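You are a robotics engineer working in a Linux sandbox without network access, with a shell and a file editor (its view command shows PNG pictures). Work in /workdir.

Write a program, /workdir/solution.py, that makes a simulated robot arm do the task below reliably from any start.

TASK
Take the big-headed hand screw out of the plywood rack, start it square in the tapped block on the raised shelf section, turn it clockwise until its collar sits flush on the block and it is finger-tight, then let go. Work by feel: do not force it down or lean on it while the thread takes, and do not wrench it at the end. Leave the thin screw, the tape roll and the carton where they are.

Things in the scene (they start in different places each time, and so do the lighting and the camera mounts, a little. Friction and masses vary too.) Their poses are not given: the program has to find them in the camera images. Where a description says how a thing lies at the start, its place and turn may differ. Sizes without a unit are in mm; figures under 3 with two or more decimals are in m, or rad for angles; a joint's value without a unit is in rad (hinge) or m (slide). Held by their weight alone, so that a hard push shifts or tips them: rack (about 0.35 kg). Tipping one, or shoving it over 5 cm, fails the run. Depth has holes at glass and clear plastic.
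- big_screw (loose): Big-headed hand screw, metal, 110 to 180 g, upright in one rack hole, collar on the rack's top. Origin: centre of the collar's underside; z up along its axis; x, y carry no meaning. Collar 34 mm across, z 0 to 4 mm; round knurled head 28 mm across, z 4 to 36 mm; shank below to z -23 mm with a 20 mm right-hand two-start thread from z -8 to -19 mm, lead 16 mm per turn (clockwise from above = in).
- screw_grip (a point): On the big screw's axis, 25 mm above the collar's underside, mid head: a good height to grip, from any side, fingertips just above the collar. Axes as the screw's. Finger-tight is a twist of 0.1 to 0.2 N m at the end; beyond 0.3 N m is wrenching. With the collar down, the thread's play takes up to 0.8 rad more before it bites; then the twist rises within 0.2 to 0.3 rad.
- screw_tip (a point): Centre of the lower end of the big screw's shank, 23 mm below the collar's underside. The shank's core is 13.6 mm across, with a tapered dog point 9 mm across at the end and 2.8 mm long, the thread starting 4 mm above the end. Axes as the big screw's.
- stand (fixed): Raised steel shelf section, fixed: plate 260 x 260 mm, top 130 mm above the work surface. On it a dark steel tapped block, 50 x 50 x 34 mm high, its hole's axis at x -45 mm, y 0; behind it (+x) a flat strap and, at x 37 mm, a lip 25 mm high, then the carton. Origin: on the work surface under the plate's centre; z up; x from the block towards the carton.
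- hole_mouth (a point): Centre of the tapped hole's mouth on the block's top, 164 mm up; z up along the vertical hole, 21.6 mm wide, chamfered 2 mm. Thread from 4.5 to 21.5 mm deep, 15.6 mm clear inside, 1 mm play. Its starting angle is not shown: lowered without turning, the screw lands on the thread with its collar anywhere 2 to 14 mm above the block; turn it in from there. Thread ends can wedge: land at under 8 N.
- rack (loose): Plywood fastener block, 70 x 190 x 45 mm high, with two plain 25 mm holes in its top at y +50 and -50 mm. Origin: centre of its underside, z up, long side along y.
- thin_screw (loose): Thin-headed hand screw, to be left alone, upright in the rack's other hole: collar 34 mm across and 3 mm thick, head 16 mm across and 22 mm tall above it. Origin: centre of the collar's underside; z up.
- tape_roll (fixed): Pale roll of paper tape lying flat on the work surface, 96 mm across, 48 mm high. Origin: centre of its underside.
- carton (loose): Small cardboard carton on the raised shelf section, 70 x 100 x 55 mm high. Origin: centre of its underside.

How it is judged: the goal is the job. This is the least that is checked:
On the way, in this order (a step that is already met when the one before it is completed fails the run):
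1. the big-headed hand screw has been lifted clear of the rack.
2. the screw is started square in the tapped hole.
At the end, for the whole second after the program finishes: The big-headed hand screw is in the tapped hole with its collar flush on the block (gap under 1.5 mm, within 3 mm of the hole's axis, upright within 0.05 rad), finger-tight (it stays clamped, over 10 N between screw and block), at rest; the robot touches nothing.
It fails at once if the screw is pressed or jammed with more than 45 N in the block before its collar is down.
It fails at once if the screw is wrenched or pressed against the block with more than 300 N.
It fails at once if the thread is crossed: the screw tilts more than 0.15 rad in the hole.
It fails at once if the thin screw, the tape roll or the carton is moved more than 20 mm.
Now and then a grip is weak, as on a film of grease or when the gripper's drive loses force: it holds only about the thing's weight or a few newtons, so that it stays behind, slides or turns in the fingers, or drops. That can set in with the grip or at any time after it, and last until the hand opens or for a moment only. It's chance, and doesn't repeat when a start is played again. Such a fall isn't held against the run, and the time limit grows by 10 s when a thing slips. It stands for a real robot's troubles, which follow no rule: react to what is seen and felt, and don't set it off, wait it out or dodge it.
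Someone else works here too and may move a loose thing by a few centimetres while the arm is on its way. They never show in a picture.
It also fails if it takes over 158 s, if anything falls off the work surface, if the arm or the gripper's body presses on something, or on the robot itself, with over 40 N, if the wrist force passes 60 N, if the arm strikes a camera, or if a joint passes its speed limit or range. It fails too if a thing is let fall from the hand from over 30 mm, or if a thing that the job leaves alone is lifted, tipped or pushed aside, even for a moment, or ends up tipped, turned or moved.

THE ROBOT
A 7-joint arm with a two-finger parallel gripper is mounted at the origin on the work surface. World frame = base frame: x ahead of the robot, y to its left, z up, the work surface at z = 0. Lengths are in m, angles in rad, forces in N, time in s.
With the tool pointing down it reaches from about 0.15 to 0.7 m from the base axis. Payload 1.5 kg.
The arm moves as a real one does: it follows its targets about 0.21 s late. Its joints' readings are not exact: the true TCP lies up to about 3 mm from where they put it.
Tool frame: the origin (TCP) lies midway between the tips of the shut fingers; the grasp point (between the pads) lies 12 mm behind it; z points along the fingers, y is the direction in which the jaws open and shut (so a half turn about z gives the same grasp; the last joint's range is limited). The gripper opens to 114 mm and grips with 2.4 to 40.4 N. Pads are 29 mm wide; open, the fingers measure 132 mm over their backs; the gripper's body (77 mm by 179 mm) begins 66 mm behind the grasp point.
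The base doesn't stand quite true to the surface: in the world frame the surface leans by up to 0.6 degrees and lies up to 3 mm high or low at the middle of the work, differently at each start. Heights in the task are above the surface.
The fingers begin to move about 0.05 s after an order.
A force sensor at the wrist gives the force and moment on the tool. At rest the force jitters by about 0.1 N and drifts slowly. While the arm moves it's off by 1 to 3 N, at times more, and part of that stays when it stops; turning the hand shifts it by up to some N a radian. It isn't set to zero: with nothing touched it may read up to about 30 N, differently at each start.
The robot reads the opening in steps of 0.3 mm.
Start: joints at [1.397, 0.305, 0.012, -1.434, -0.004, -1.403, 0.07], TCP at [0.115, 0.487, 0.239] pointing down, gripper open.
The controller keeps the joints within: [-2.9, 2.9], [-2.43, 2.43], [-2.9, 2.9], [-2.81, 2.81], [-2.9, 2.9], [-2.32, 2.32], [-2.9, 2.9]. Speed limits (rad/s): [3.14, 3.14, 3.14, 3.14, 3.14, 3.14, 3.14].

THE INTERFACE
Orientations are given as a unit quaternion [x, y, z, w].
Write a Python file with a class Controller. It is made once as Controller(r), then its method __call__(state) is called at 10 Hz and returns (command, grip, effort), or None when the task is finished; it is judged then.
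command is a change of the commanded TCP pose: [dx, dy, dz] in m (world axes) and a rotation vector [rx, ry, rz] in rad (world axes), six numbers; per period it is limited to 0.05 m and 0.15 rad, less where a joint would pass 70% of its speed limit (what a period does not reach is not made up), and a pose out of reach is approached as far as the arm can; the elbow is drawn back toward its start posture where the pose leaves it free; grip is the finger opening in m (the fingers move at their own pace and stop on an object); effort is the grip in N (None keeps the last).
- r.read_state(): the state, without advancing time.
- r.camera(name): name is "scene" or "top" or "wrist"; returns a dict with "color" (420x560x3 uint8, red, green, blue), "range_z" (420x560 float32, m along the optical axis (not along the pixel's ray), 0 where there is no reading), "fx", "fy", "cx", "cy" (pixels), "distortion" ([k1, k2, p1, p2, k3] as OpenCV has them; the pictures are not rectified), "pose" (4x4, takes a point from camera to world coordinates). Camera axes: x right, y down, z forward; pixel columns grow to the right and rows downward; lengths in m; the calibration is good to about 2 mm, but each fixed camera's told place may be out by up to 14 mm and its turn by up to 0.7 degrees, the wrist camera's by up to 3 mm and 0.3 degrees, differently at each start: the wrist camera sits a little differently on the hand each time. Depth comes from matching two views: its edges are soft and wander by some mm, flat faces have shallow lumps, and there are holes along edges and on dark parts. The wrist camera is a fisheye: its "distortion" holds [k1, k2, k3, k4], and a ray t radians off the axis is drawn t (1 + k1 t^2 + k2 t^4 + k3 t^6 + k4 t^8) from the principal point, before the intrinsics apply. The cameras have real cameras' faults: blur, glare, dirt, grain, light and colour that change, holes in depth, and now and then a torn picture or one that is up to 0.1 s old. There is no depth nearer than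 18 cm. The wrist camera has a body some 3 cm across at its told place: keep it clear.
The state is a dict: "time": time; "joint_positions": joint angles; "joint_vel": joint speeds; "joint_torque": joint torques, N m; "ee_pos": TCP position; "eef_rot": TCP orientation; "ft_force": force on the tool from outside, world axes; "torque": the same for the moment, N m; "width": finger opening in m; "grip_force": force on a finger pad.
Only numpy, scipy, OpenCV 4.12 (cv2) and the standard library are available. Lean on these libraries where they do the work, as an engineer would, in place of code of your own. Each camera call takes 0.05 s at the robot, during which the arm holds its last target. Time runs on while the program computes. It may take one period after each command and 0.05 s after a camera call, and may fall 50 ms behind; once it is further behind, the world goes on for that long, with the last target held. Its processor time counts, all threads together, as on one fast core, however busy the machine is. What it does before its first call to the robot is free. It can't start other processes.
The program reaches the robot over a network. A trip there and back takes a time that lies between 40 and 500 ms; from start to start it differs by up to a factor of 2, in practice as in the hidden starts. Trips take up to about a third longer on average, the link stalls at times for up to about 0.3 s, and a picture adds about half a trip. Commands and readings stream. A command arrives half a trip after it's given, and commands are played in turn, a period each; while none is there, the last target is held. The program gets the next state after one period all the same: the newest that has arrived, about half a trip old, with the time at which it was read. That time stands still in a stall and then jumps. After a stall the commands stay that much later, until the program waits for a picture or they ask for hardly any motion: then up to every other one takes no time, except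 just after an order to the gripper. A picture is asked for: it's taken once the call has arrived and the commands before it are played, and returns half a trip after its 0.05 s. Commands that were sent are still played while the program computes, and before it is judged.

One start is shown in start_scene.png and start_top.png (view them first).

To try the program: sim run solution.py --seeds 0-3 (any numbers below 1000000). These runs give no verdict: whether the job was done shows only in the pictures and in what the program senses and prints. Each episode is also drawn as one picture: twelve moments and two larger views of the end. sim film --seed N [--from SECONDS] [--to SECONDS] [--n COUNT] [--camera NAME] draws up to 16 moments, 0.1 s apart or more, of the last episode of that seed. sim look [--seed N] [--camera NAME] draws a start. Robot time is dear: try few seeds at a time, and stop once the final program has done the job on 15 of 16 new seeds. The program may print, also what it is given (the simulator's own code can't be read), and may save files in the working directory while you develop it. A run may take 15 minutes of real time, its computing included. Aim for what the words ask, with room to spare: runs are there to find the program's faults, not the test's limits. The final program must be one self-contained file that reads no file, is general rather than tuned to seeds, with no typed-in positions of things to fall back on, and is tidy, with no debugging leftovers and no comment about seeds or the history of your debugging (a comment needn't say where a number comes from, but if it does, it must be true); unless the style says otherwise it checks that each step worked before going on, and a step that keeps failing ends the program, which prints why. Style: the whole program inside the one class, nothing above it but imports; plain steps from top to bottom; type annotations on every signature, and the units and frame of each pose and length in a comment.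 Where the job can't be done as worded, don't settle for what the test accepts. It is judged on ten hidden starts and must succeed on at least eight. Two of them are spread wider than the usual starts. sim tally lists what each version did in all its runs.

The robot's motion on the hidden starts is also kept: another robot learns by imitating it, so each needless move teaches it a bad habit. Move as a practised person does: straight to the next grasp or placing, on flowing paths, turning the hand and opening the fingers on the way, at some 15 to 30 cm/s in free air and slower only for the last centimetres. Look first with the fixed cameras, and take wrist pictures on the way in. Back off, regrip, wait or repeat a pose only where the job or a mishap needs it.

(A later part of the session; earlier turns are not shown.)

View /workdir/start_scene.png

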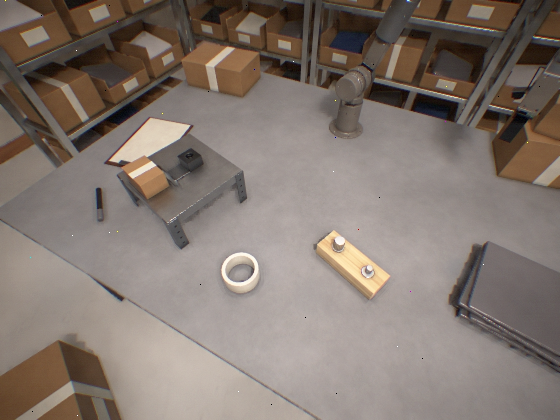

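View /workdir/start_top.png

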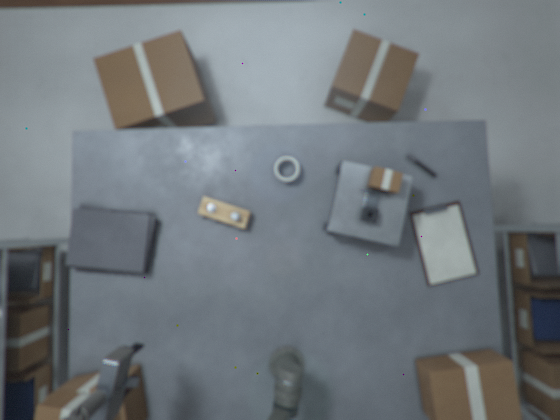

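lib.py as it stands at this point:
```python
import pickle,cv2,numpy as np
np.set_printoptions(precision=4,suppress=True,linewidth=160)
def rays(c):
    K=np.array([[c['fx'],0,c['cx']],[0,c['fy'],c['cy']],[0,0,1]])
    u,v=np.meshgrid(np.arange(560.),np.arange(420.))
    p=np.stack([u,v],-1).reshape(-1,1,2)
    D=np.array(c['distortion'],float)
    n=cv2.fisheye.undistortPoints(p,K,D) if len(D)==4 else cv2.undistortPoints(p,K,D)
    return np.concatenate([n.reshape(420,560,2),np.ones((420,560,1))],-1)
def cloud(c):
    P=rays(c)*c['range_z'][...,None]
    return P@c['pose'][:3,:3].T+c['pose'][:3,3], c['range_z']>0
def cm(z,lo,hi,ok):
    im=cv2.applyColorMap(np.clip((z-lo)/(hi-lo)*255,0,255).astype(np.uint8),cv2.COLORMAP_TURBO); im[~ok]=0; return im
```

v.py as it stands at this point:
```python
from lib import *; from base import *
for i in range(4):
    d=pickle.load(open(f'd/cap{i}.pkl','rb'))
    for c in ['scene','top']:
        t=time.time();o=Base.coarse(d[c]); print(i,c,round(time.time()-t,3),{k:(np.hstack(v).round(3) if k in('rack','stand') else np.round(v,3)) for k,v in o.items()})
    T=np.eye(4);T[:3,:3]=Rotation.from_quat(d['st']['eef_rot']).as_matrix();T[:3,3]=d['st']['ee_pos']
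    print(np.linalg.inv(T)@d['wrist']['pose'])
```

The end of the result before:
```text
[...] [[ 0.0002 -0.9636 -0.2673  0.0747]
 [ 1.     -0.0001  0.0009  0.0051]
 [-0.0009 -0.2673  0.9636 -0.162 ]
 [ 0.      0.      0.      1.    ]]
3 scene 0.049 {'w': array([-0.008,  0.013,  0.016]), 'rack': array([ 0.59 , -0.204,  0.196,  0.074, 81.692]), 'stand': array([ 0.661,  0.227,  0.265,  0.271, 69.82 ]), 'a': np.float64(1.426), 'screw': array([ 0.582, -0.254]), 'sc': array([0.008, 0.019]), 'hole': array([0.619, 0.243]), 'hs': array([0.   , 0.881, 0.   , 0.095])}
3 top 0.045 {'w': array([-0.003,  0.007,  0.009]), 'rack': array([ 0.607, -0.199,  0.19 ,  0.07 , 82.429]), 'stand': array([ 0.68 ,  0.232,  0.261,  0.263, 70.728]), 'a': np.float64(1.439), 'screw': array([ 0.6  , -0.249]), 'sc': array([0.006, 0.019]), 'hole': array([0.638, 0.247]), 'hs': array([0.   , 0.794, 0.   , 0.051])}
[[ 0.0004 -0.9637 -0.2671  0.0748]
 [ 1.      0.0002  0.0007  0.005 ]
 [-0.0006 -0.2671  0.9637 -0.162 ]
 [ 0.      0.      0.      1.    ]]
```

```bash
cd /workdir; cat base.py > e1.py; cat >> e1.py <<'E'
class Controller(Base):
    name='e1'
    def run(s):
        a=s.coarse(s.pic('top')); b=s.coarse(s.pic('scene'))
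        sc=(a['screw']+b['screw'])/2; ho=(a['hole']+b['hole'])/2; yaw=a['a']
        s.key='%d_%d'%(round(sc[0]*100),round(sc[1]*100)); s.grip=.07
        s.tag='go'
        yield from s.move([*sc,.27],yaw); yield from s.wait(4); s.pic('wrist')
        yield from s.move([*sc,.13],yaw)
        for dy in (-1.5,1.0,0):
            s.tag='screw'
            yield from s.move([*sc,.13],yaw+dy); yield from s.wait(6); c=s.pic('wrist')
            P=s.cloud(c); w=s.level(P); h=P[:,2]-P[:,:2]@w[:2]-w[2]
            q=P[(np.linalg.norm(P[:,:2]-sc,axis=1)<.04)&(h>.073)&(h<.09)]
            g=np.median(q,0); print(dy,g,len(q),w)
        s.tag='grasp'
        yield from s.move([g[0],g[1],g[2]-.023],yaw,v=.1); yield from s.wait(5); s.pic('wrist')
        s.grip=0.;s.effort=20.
        yield from s.wait(10); s.pic('wrist'); s.tag='lift'
        yield from s.move([g[0],g[1],.12],yaw,v=.1); yield from s.move([g[0],g[1],.25],yaw)
        az=np.arctan2(ho[1],ho[0]); s.tag='carry'
        yield from s.move([*ho,.245],az+2.75)
        for q in (2.75,1.4,0,-1.4,-2.75):
            s.tag='hole'
            y=az+q
            yield from s.move([*(ho-.03*np.array([np.cos(y),np.sin(y)])),.24],y); yield from s.wait(6); s.pic('wrist')
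        s.tag='back'
        yield from s.move([*ho,.24],az+2.75); yield from s.wait(6)
        s.tag='spin'
        yield from s.move([*ho,.24],az-2.75,w=.8); yield from s.wait(6)
E
sim run e1.py --seeds 0-2
```

```text
seed 0: ran (63.42 s, 0.12 s of it while the program computed)
  peaks (forces smoothed over 0.04 s; joint_speed as a share of its limit): {'wrist_N': 5.25, 'joint_speed': 0.34}
  printed:
    -1.5 [ 0.59538172 -0.25251004  0.08032573] 404 [0.00107277 0.00944738 0.00112502]
    1.0 [ 0.59675626 -0.25243411  0.08033808] 396 [ 0.00093879  0.00135066 -0.00071442]
    0 [ 0.60100163 -0.25055404  0.08021074] 236 [-0.00213576  0.00532389  0.00193608]
    59_-25
seed 1: ran (60.03 s, 0.12 s of it while the program computed)
  peaks (forces smoothed over 0.04 s; joint_speed as a share of its limit): {'wrist_N': 7.84, 'joint_speed': 0.34}
  printed:
    -1.5 [0.48366765 0.19854515 0.07911309] 390 [-0.00856593  0.00103518  0.00189921]
    1.0 [0.48496762 0.19375083 0.07910896] 398 [-0.00651274  0.00051963  0.00094591]
    0 [0.4838259  0.19647809 0.07906173] 354 [-0.00749602 -0.00080124  0.00176162]
    48_20
seed 2: ran (62.28 s, 0.12 s of it while the program computed)
  peaks (forces smoothed over 0.04 s; joint_speed as a share of its limit): {'wrist_N': 7.23, 'joint_speed': 0.34}
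  printed:
    -1.5 [ 0.59121999 -0.16232366  0.07674801] 385 [ 0.0030876   0.00471566 -0.00495163]
    1.0 [ 0.59333178 -0.16324351  0.07662957] 378 [ 0.00609939  0.00958526 -0.00598959]
    0 [ 0.59215409 -0.16383639  0.07675141] 387 [ 0.00645812  0.00655446 -0.00666553]
    59_-16
seed 0 drawn, picture: /workdir/pics/film_7_0.png
seed 1 drawn, picture: /workdir/pics/film_7_1.png
seed 2 drawn, picture: /workdir/pics/film_7_2.png
3 run
```

View /workdir/pics/film_7_0.png

```bash
cd /workdir; cat > v.py <<'E'
from lib import *
rows=[]
for k in ['59_-25','48_20','59_-16']:
    d=pickle.load(open(f'd/e1_{k}.pkl','rb')); p=d['pics'][2:]
    r=[]
    for i in (3,5,6,8):
        c=p[i]; r.append(cv2.resize(c['color'][140:310,170:390,::-1],None,fx=2.2,fy=2.2,interpolation=cv2.INTER_CUBIC))
    rows.append(np.hstack(r))
    r=[]
    for i in (3,5,6,8):
        c=p[i];P,ok=cloud(c); lo,hi=(.03,.09) if i<6 else (.12,.18)
        r.append(cv2.resize(cm(P[...,2],lo,hi,ok)[140:310,170:390],None,fx=2.2,fy=2.2,interpolation=cv2.INTER_NEAREST))
    rows.append(np.hstack(r))
cv2.imwrite('a.png',np.vstack(rows))
E
python3 v.py
```

View /workdir/a.png

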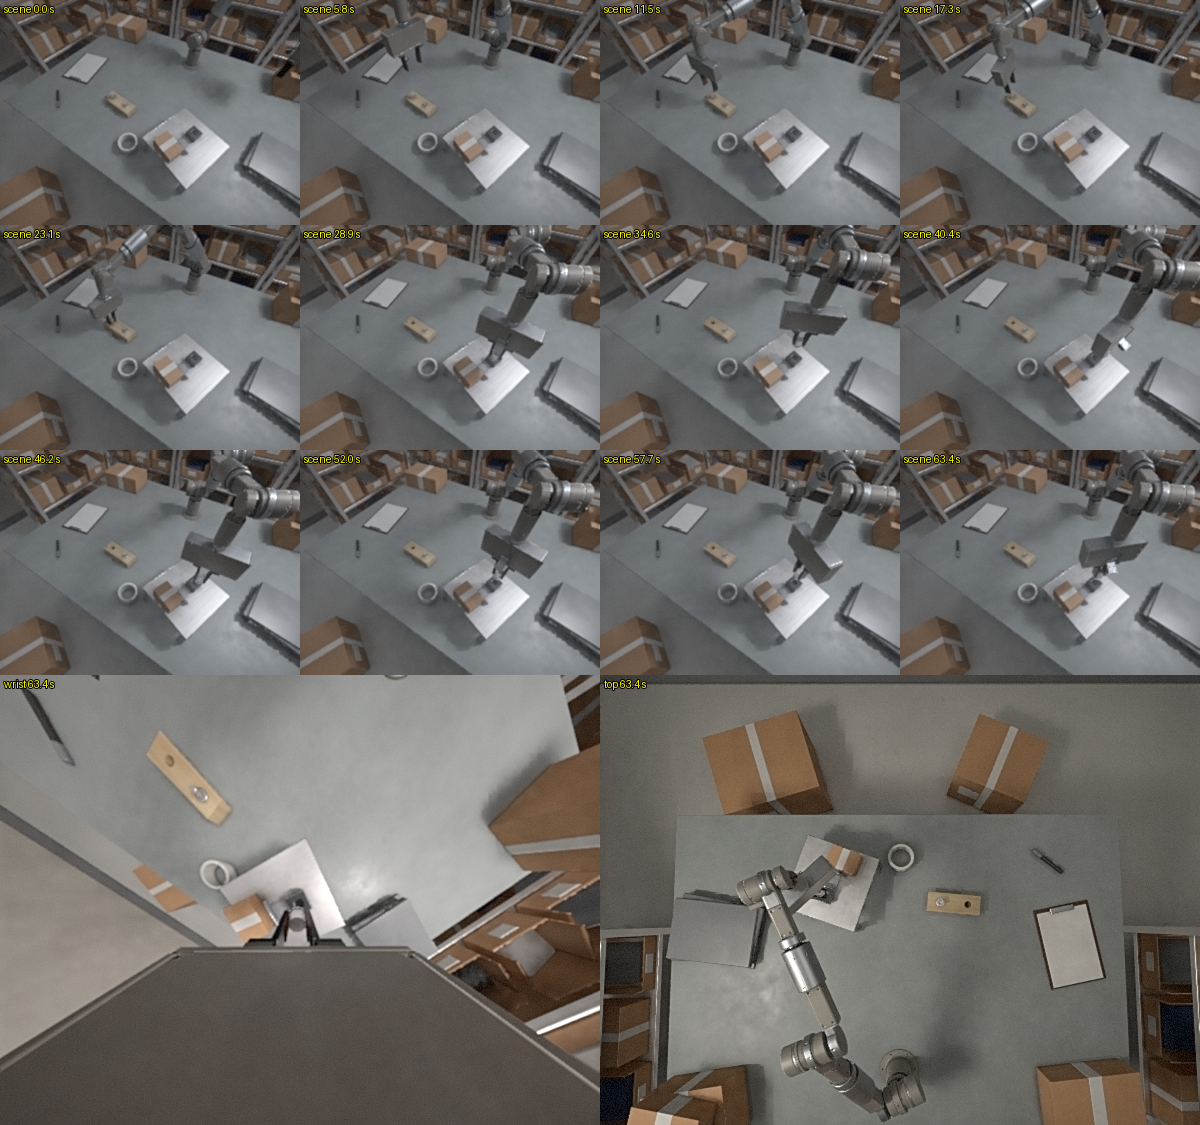

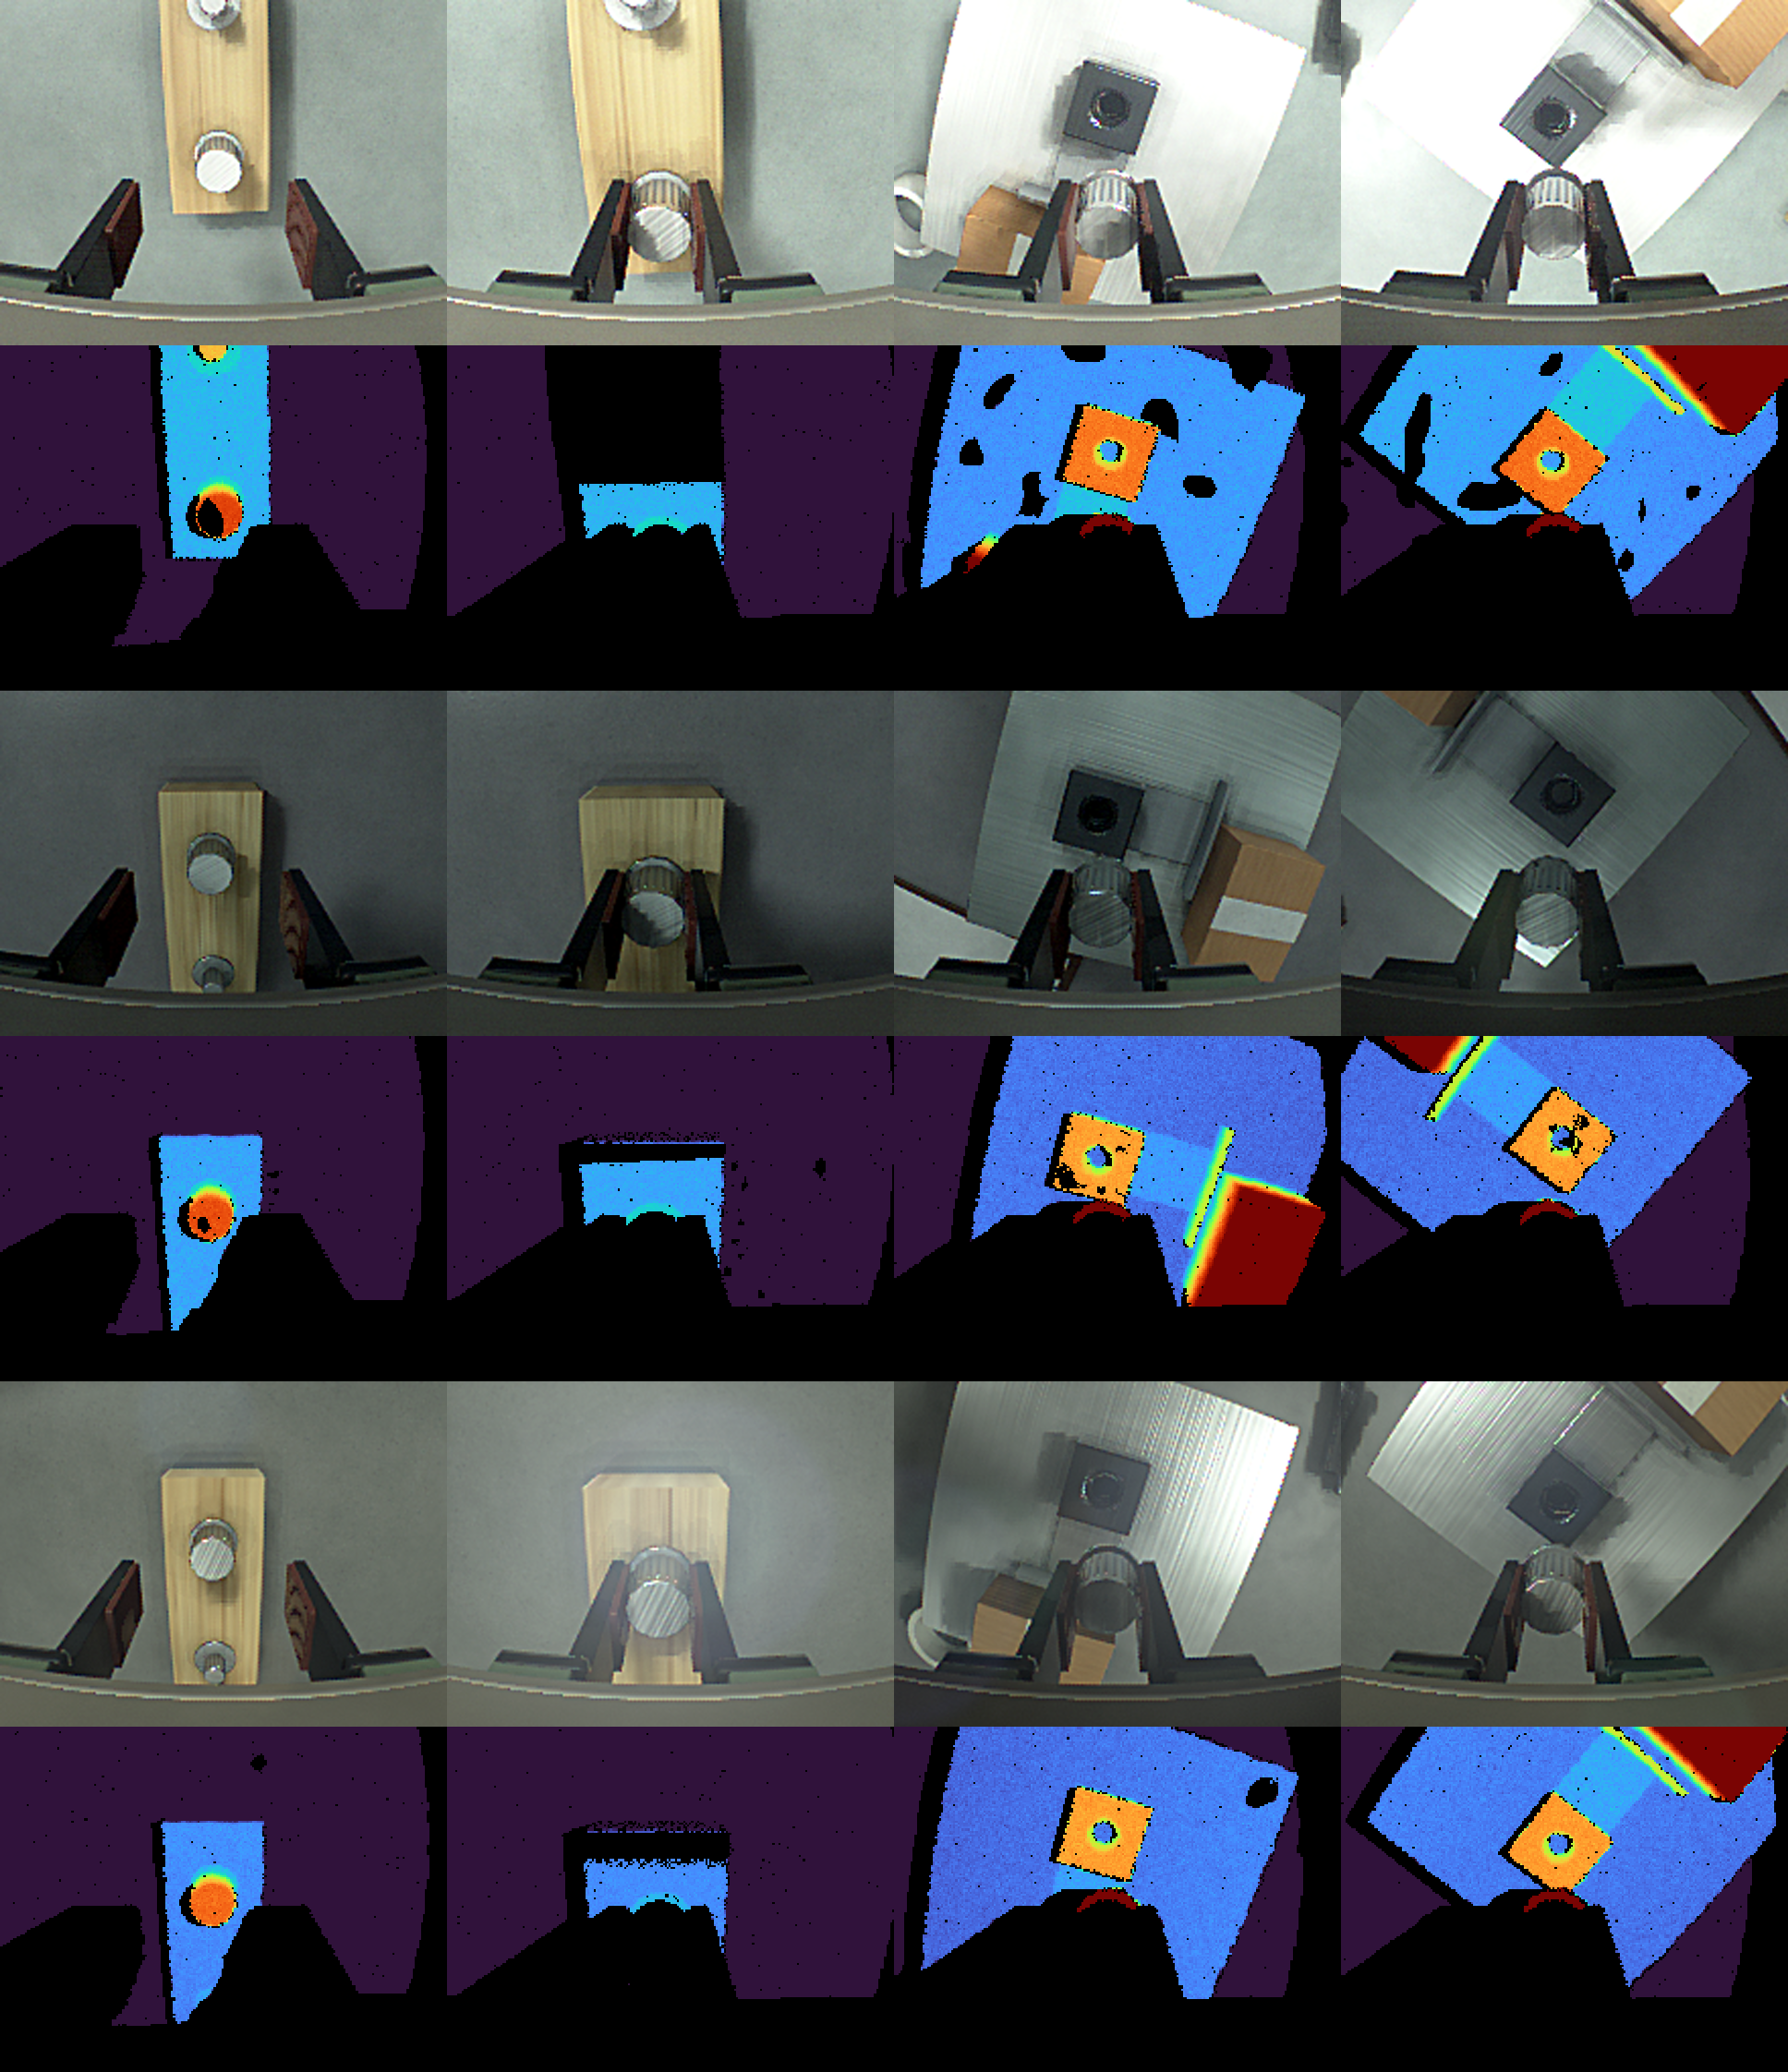

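```bash
cd /workdir; cat >> lib.py <<'E'
from scipy.spatial.transform import Rotation
def plot(t,series,fn='a.png',W=1700,H=170,tags=None):
    ims=[]
    cols=[(0,0,220),(0,150,0),(220,0,0),(0,0,0),(0,150,200),(200,0,200),(150,150,0)]
    X=(60+(t-t[0])/(t[-1]-t[0])*(W-70))
    for name,y in series.items():
        y=np.array(y,float).reshape(len(t),-1); im=np.full((H,W,3),255,np.uint8)
        lo,hi=np.nanmin(y),np.nanmax(y); hi=max(hi,lo+1e-6)
        for v in np.linspace(lo,hi,5):
            r=int(H-10-(v-lo)/(hi-lo)*(H-20)); cv2.line(im,(60,r),(W,r),(225,225,225)); cv2.putText(im,'%.3f'%v,(0,r+4),0,.4,(0,0,0))
        for s in range(int(t[0])+1,int(t[-1])+1,1 if t[-1]-t[0]<30 else 2):
            x=int(np.interp(s,t,X)); cv2.line(im,(x,0),(x,H),(230,230,230)); cv2.putText(im,str(s),(x,H-1),0,.35,(90,90,90))
        if tags:
            for i in range(1,len(t)):
                if tags[i]!=tags[i-1]: cv2.line(im,(int(X[i]),0),(int(X[i]),H),(160,160,255)); cv2.putText(im,tags[i],(int(X[i]),24),0,.35,(100,100,255))
        for k in range(y.shape[1]):
            cv2.polylines(im,[np.c_[X,H-10-(y[:,k]-lo)/(hi-lo)*(H-20)].astype(np.int32)],False,cols[k],1,cv2.LINE_AA)
        cv2.putText(im,name,(70,12),0,.5,(0,0,0)); ims.append(im)
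    cv2.imwrite(fn,np.vstack(ims))
def load(f):
    d=pickle.load(open(f,'rb')); L={k:np.array([l[k] for l in d['log']]) for k in d['log'][0]}
    L['R']=Rotation.from_quat(L['eef_rot']).as_matrix(); L['yaw']=np.unwrap(np.arctan2(L['R'][:,1,0],L['R'][:,0,0]))
    return L,d['pics']
E
cat > v.py <<'E'
from lib import *
for k,fn in [('59_-25','a.png'),('48_20','b.png')]:
    L,p=load(f'd/e1_{k}.pkl')
    F=L['ft_force']-L['ft_force'][0];T=L['torque']-L['torque'][0]
    plot(L['time'],{'F':F,'Ftool':np.einsum('nji,nj->ni',L['R'],L['ft_force'])[:,:2],'Fz':F[:,2],'T':T,'Tz':T[:,2],'err':np.clip(L['ee_pos']-L['cp'],-.003,.003)*1e3,'q':L['joint_positions'],'tilt':L['R'][:,:2,2],'w':L['width'],'gf':L['grip_force']},fn,tags=list(L['tag']))
E
python3 v.py
```

View /workdir/a.png

View /workdir/b.png

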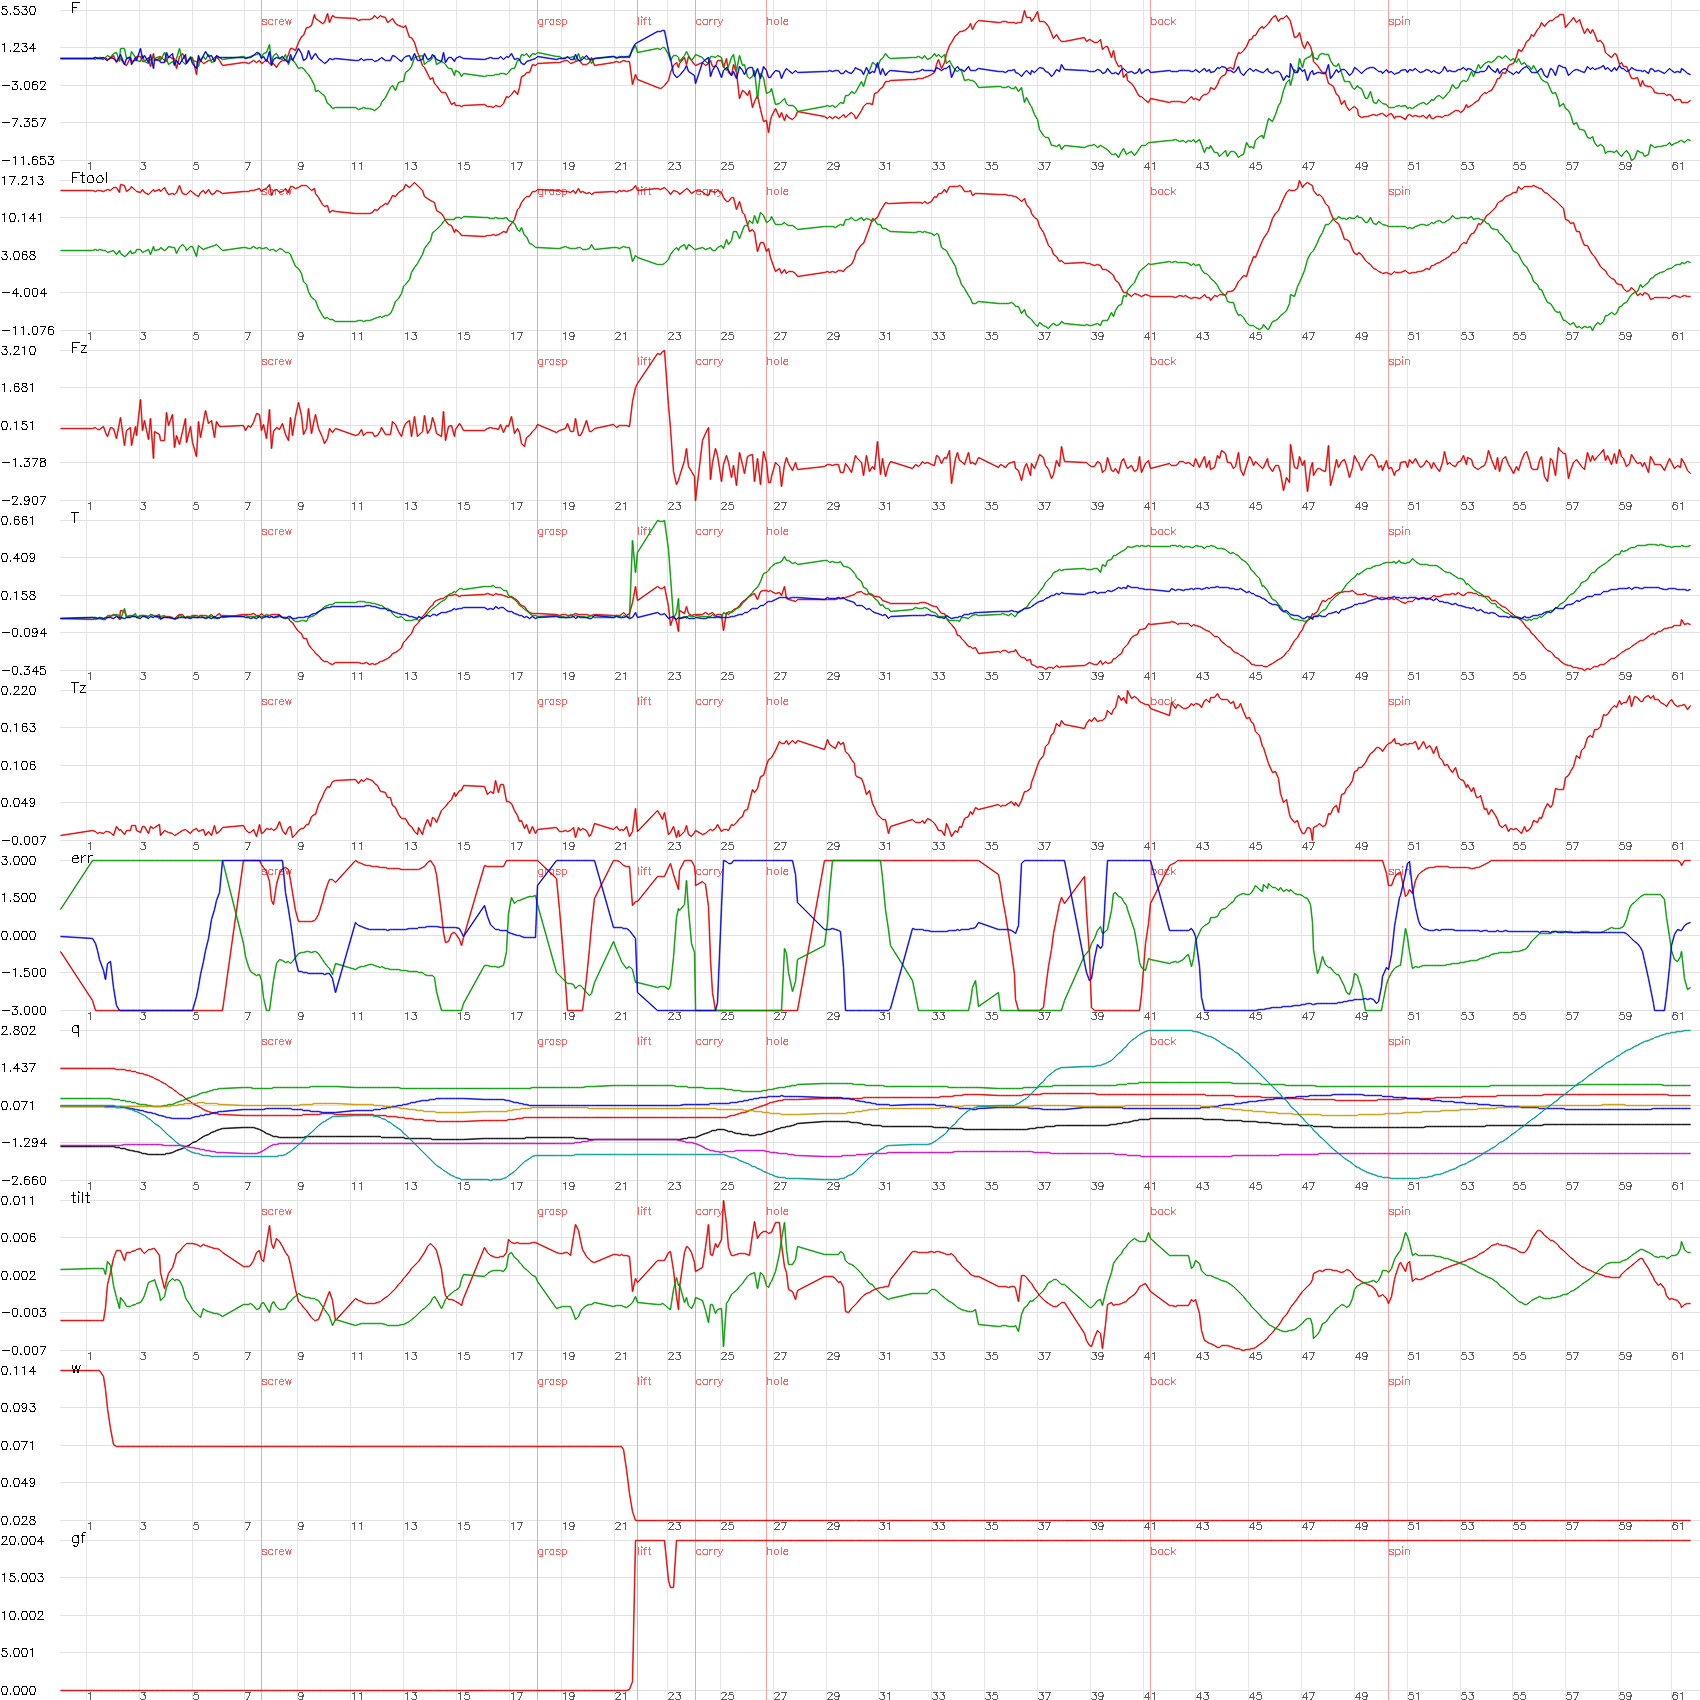

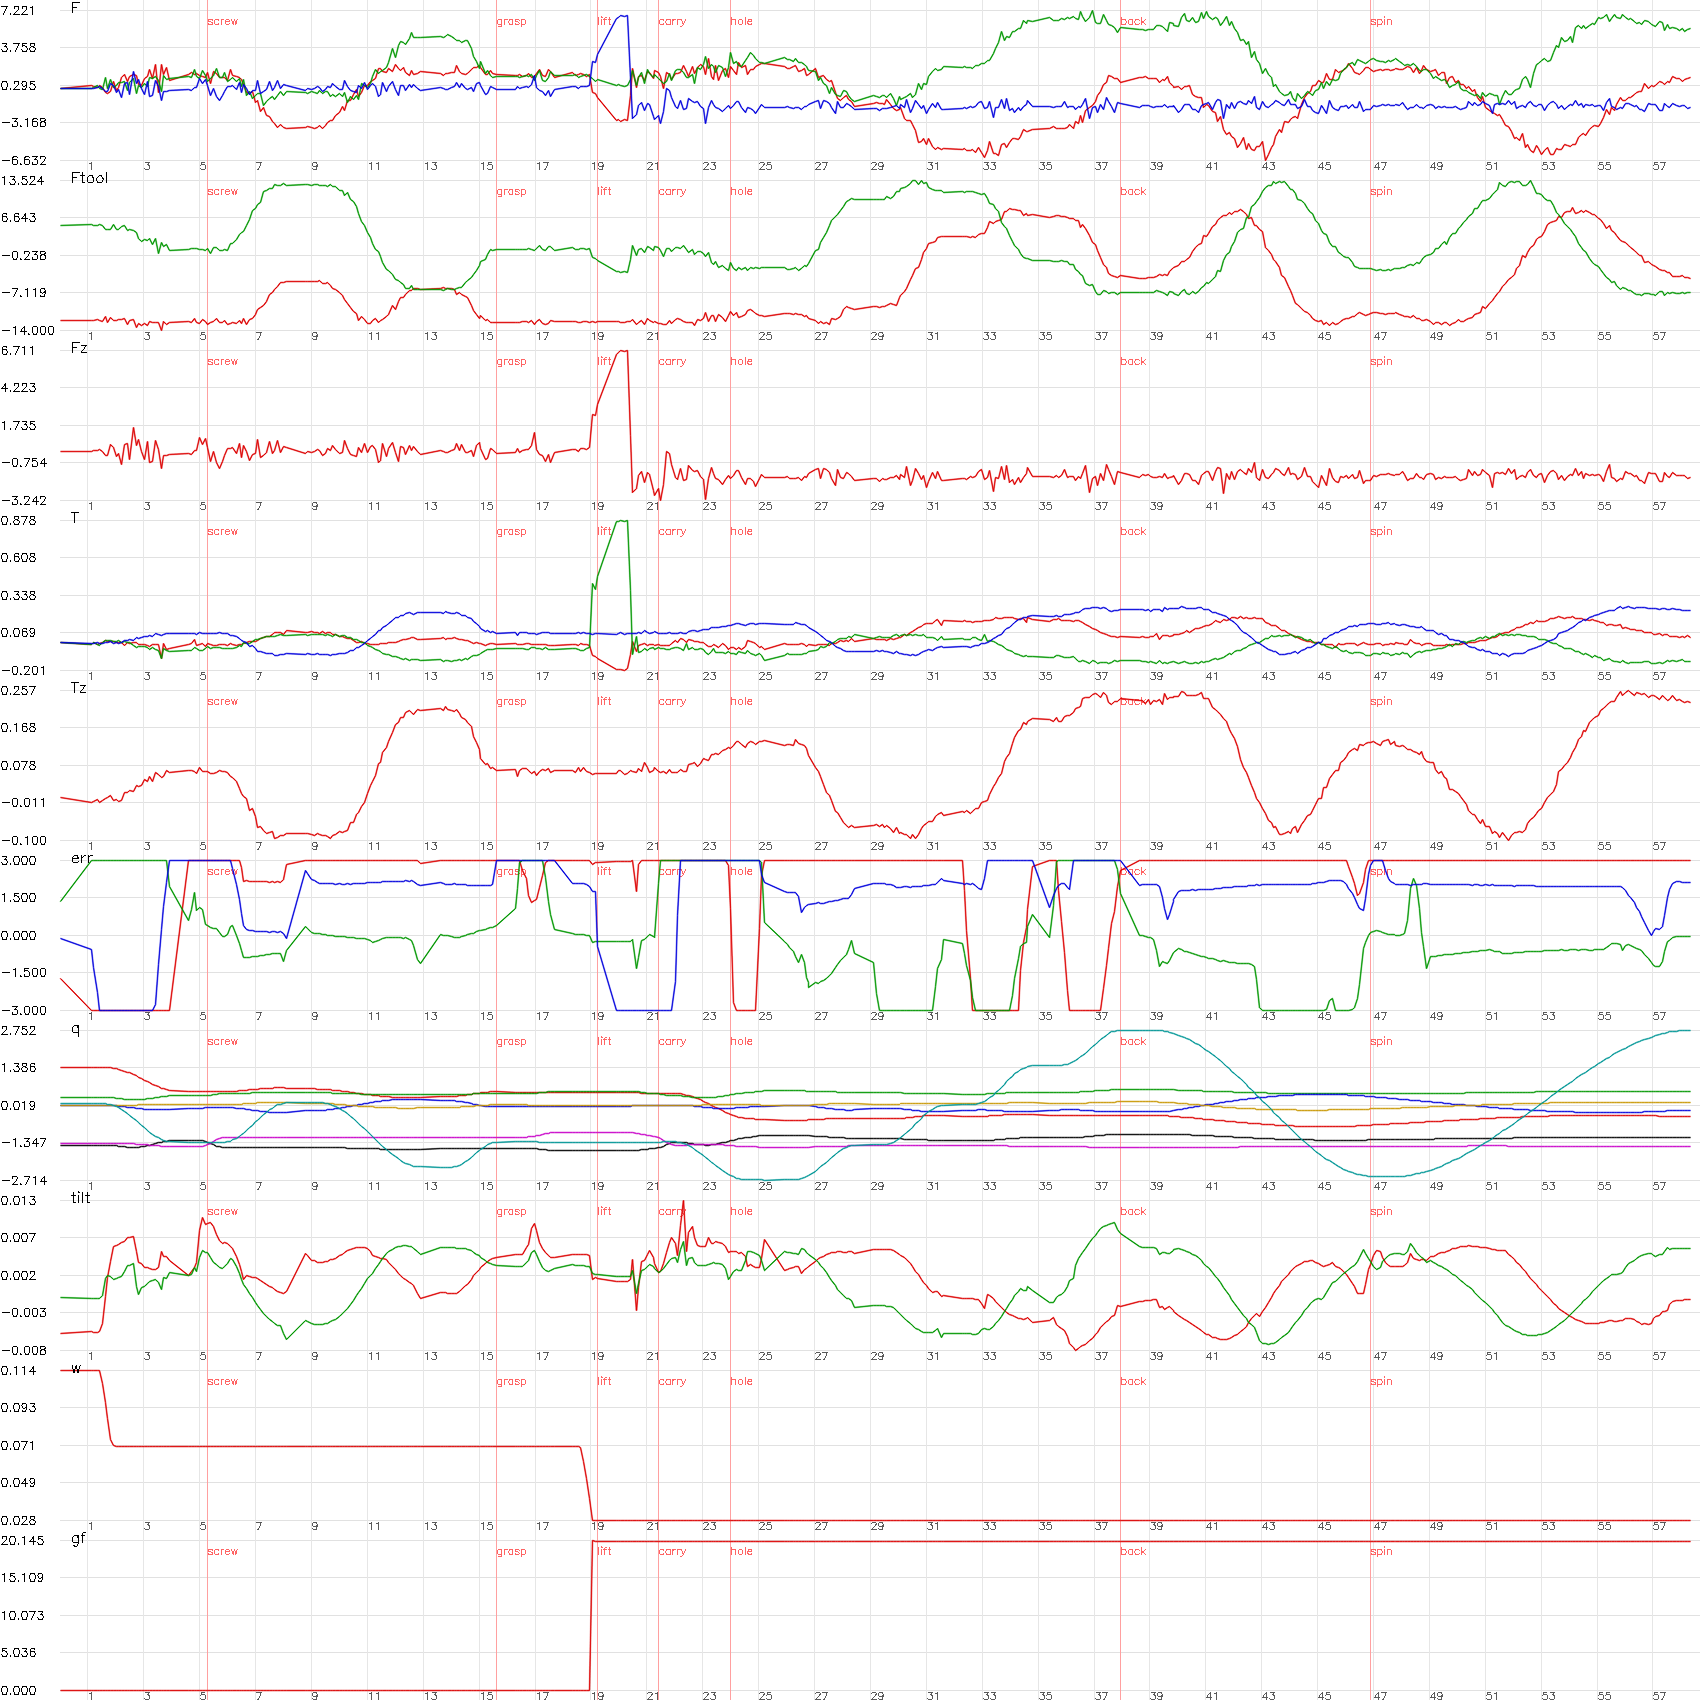

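```bash
cd /workdir; cat > v.py <<'E'
from lib import *
ims=[]
for k in ['59_-25','48_20','59_-16']:
    L,p=load(f'd/e1_{k}.pkl')
    t=L['time']; y=L['yaw']
    m=~np.isin(L['tag'],['grasp','lift']); m&=~((L['tag']=='screw')&False)
    A=np.c_[np.ones(len(t)),np.cos(y),np.sin(y),L['width']<.03]
    W=np.c_[L['ft_force'],L['torque']]
    w=np.linalg.lstsq(A[m],W[m],rcond=None)[0]; res=W-A@w
    print(k);print(w);print('res',res[m].std(0))
    e=m&(t<t[L['tag']=='hole'][0])&~(L['tag']=='screw')
    res[~m]=0
    print(L['ee_pos'][0],L['joint_positions'][0],np.diff(t)[np.diff(t)>.15].round(2))
    s=np.isin(L['tag'],['back','spin'])
    plot(t,{'F':res[:,:3],'T':res[:,3:5],'Tz':res[:,5]},'a.png',tags=list(L['tag']),H=130); ims.append(cv2.imread('a.png'))
    plot(t[s][12:],{'err':(L['ee_pos']-L['cp'])[s][12:]*1e3,'q':(L['joint_positions']-L['joint_positions'][s][-1])[s][12:,:6]},'a.png',H=150); ims.append(cv2.imread('a.png'))
cv2.imwrite('a.png',np.vstack(ims))
E
python3 v.py
```

View /workdir/a.png

```text
59_-25
[[  6.0654   8.5817 -23.5399   0.2772  -0.2081  -0.0503]
 [  5.6508   0.1908   0.0039  -0.2056  -0.1442  -0.0332]
 [ -0.2032   5.5794  -0.0163   0.145   -0.2039  -0.095 ]
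 [  0.0731  -0.0272  -1.4367   0.008    0.0013   0.0003]]
res [0.3752 0.4017 0.3604 0.0117 0.0089 0.005 ]
[0.1121 0.4879 0.2383] [ 1.398   0.3049  0.0145 -1.4339 -0.0003 -1.4011  0.0693] [1.24 0.17 0.15 0.8  0.16 0.75 0.16 0.16 0.78 0.73 0.73 0.77 0.16 0.16 0.27 0.15 0.17 0.16 1.04 0.18 0.82 0.77 0.77 0.15 0.15 0.73 0.16 0.16 0.18 0.16]
48_20
[[  0.1291 -10.2191  -6.0246  -0.0727  -0.0182  -0.0607]
 [ -2.4288  -2.8785   0.0325   0.0213   0.0982  -0.1619]
 [  2.9083  -2.4424  -0.0368  -0.0966   0.0206  -0.0487]
 [  0.0537  -0.0503  -1.6889  -0.0024   0.0023   0.0004]]
res [0.3423 0.3299 0.3734 0.0107 0.0086 0.005 ]
[0.1108 0.4866 0.2365] [ 1.399   0.3049  0.0146 -1.4387  0.0014 -1.3999  0.0689] [1.12 0.68 0.7  0.71 0.15 0.68 0.66 0.66 0.73 0.22 0.69 0.15 0.67 0.16 0.62 0.15 0.68 0.16 0.16]
59_-16
[[ -1.6753  -4.6474 -20.0451   0.0262  -0.0154  -0.0036]
 [ -0.338   -1.3361  -0.0389   0.3186  -0.0477  -0.0192]
 [  1.3054  -0.3513  -0.0487   0.0469   0.3216  -0.0727]
 [ -0.1023   0.0454  -1.4342   0.002    0.0021   0.0004]]
res [0.3668 0.3792 0.3618 0.0139 0.0093 0.005 ]
[0.1123 0.4882 0.2383] [ 1.3977  0.3049  0.0145 -1.4339 -0.0002 -1.3999  0.0688] [1.14 0.68 0.15 0.75 0.16 0.67 0.15 0.22 0.78 0.17 0.78 0.66 0.15 0.74 0.79 0.65 0.54 0.25 0.69 0.21 0.16 0.15]
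```

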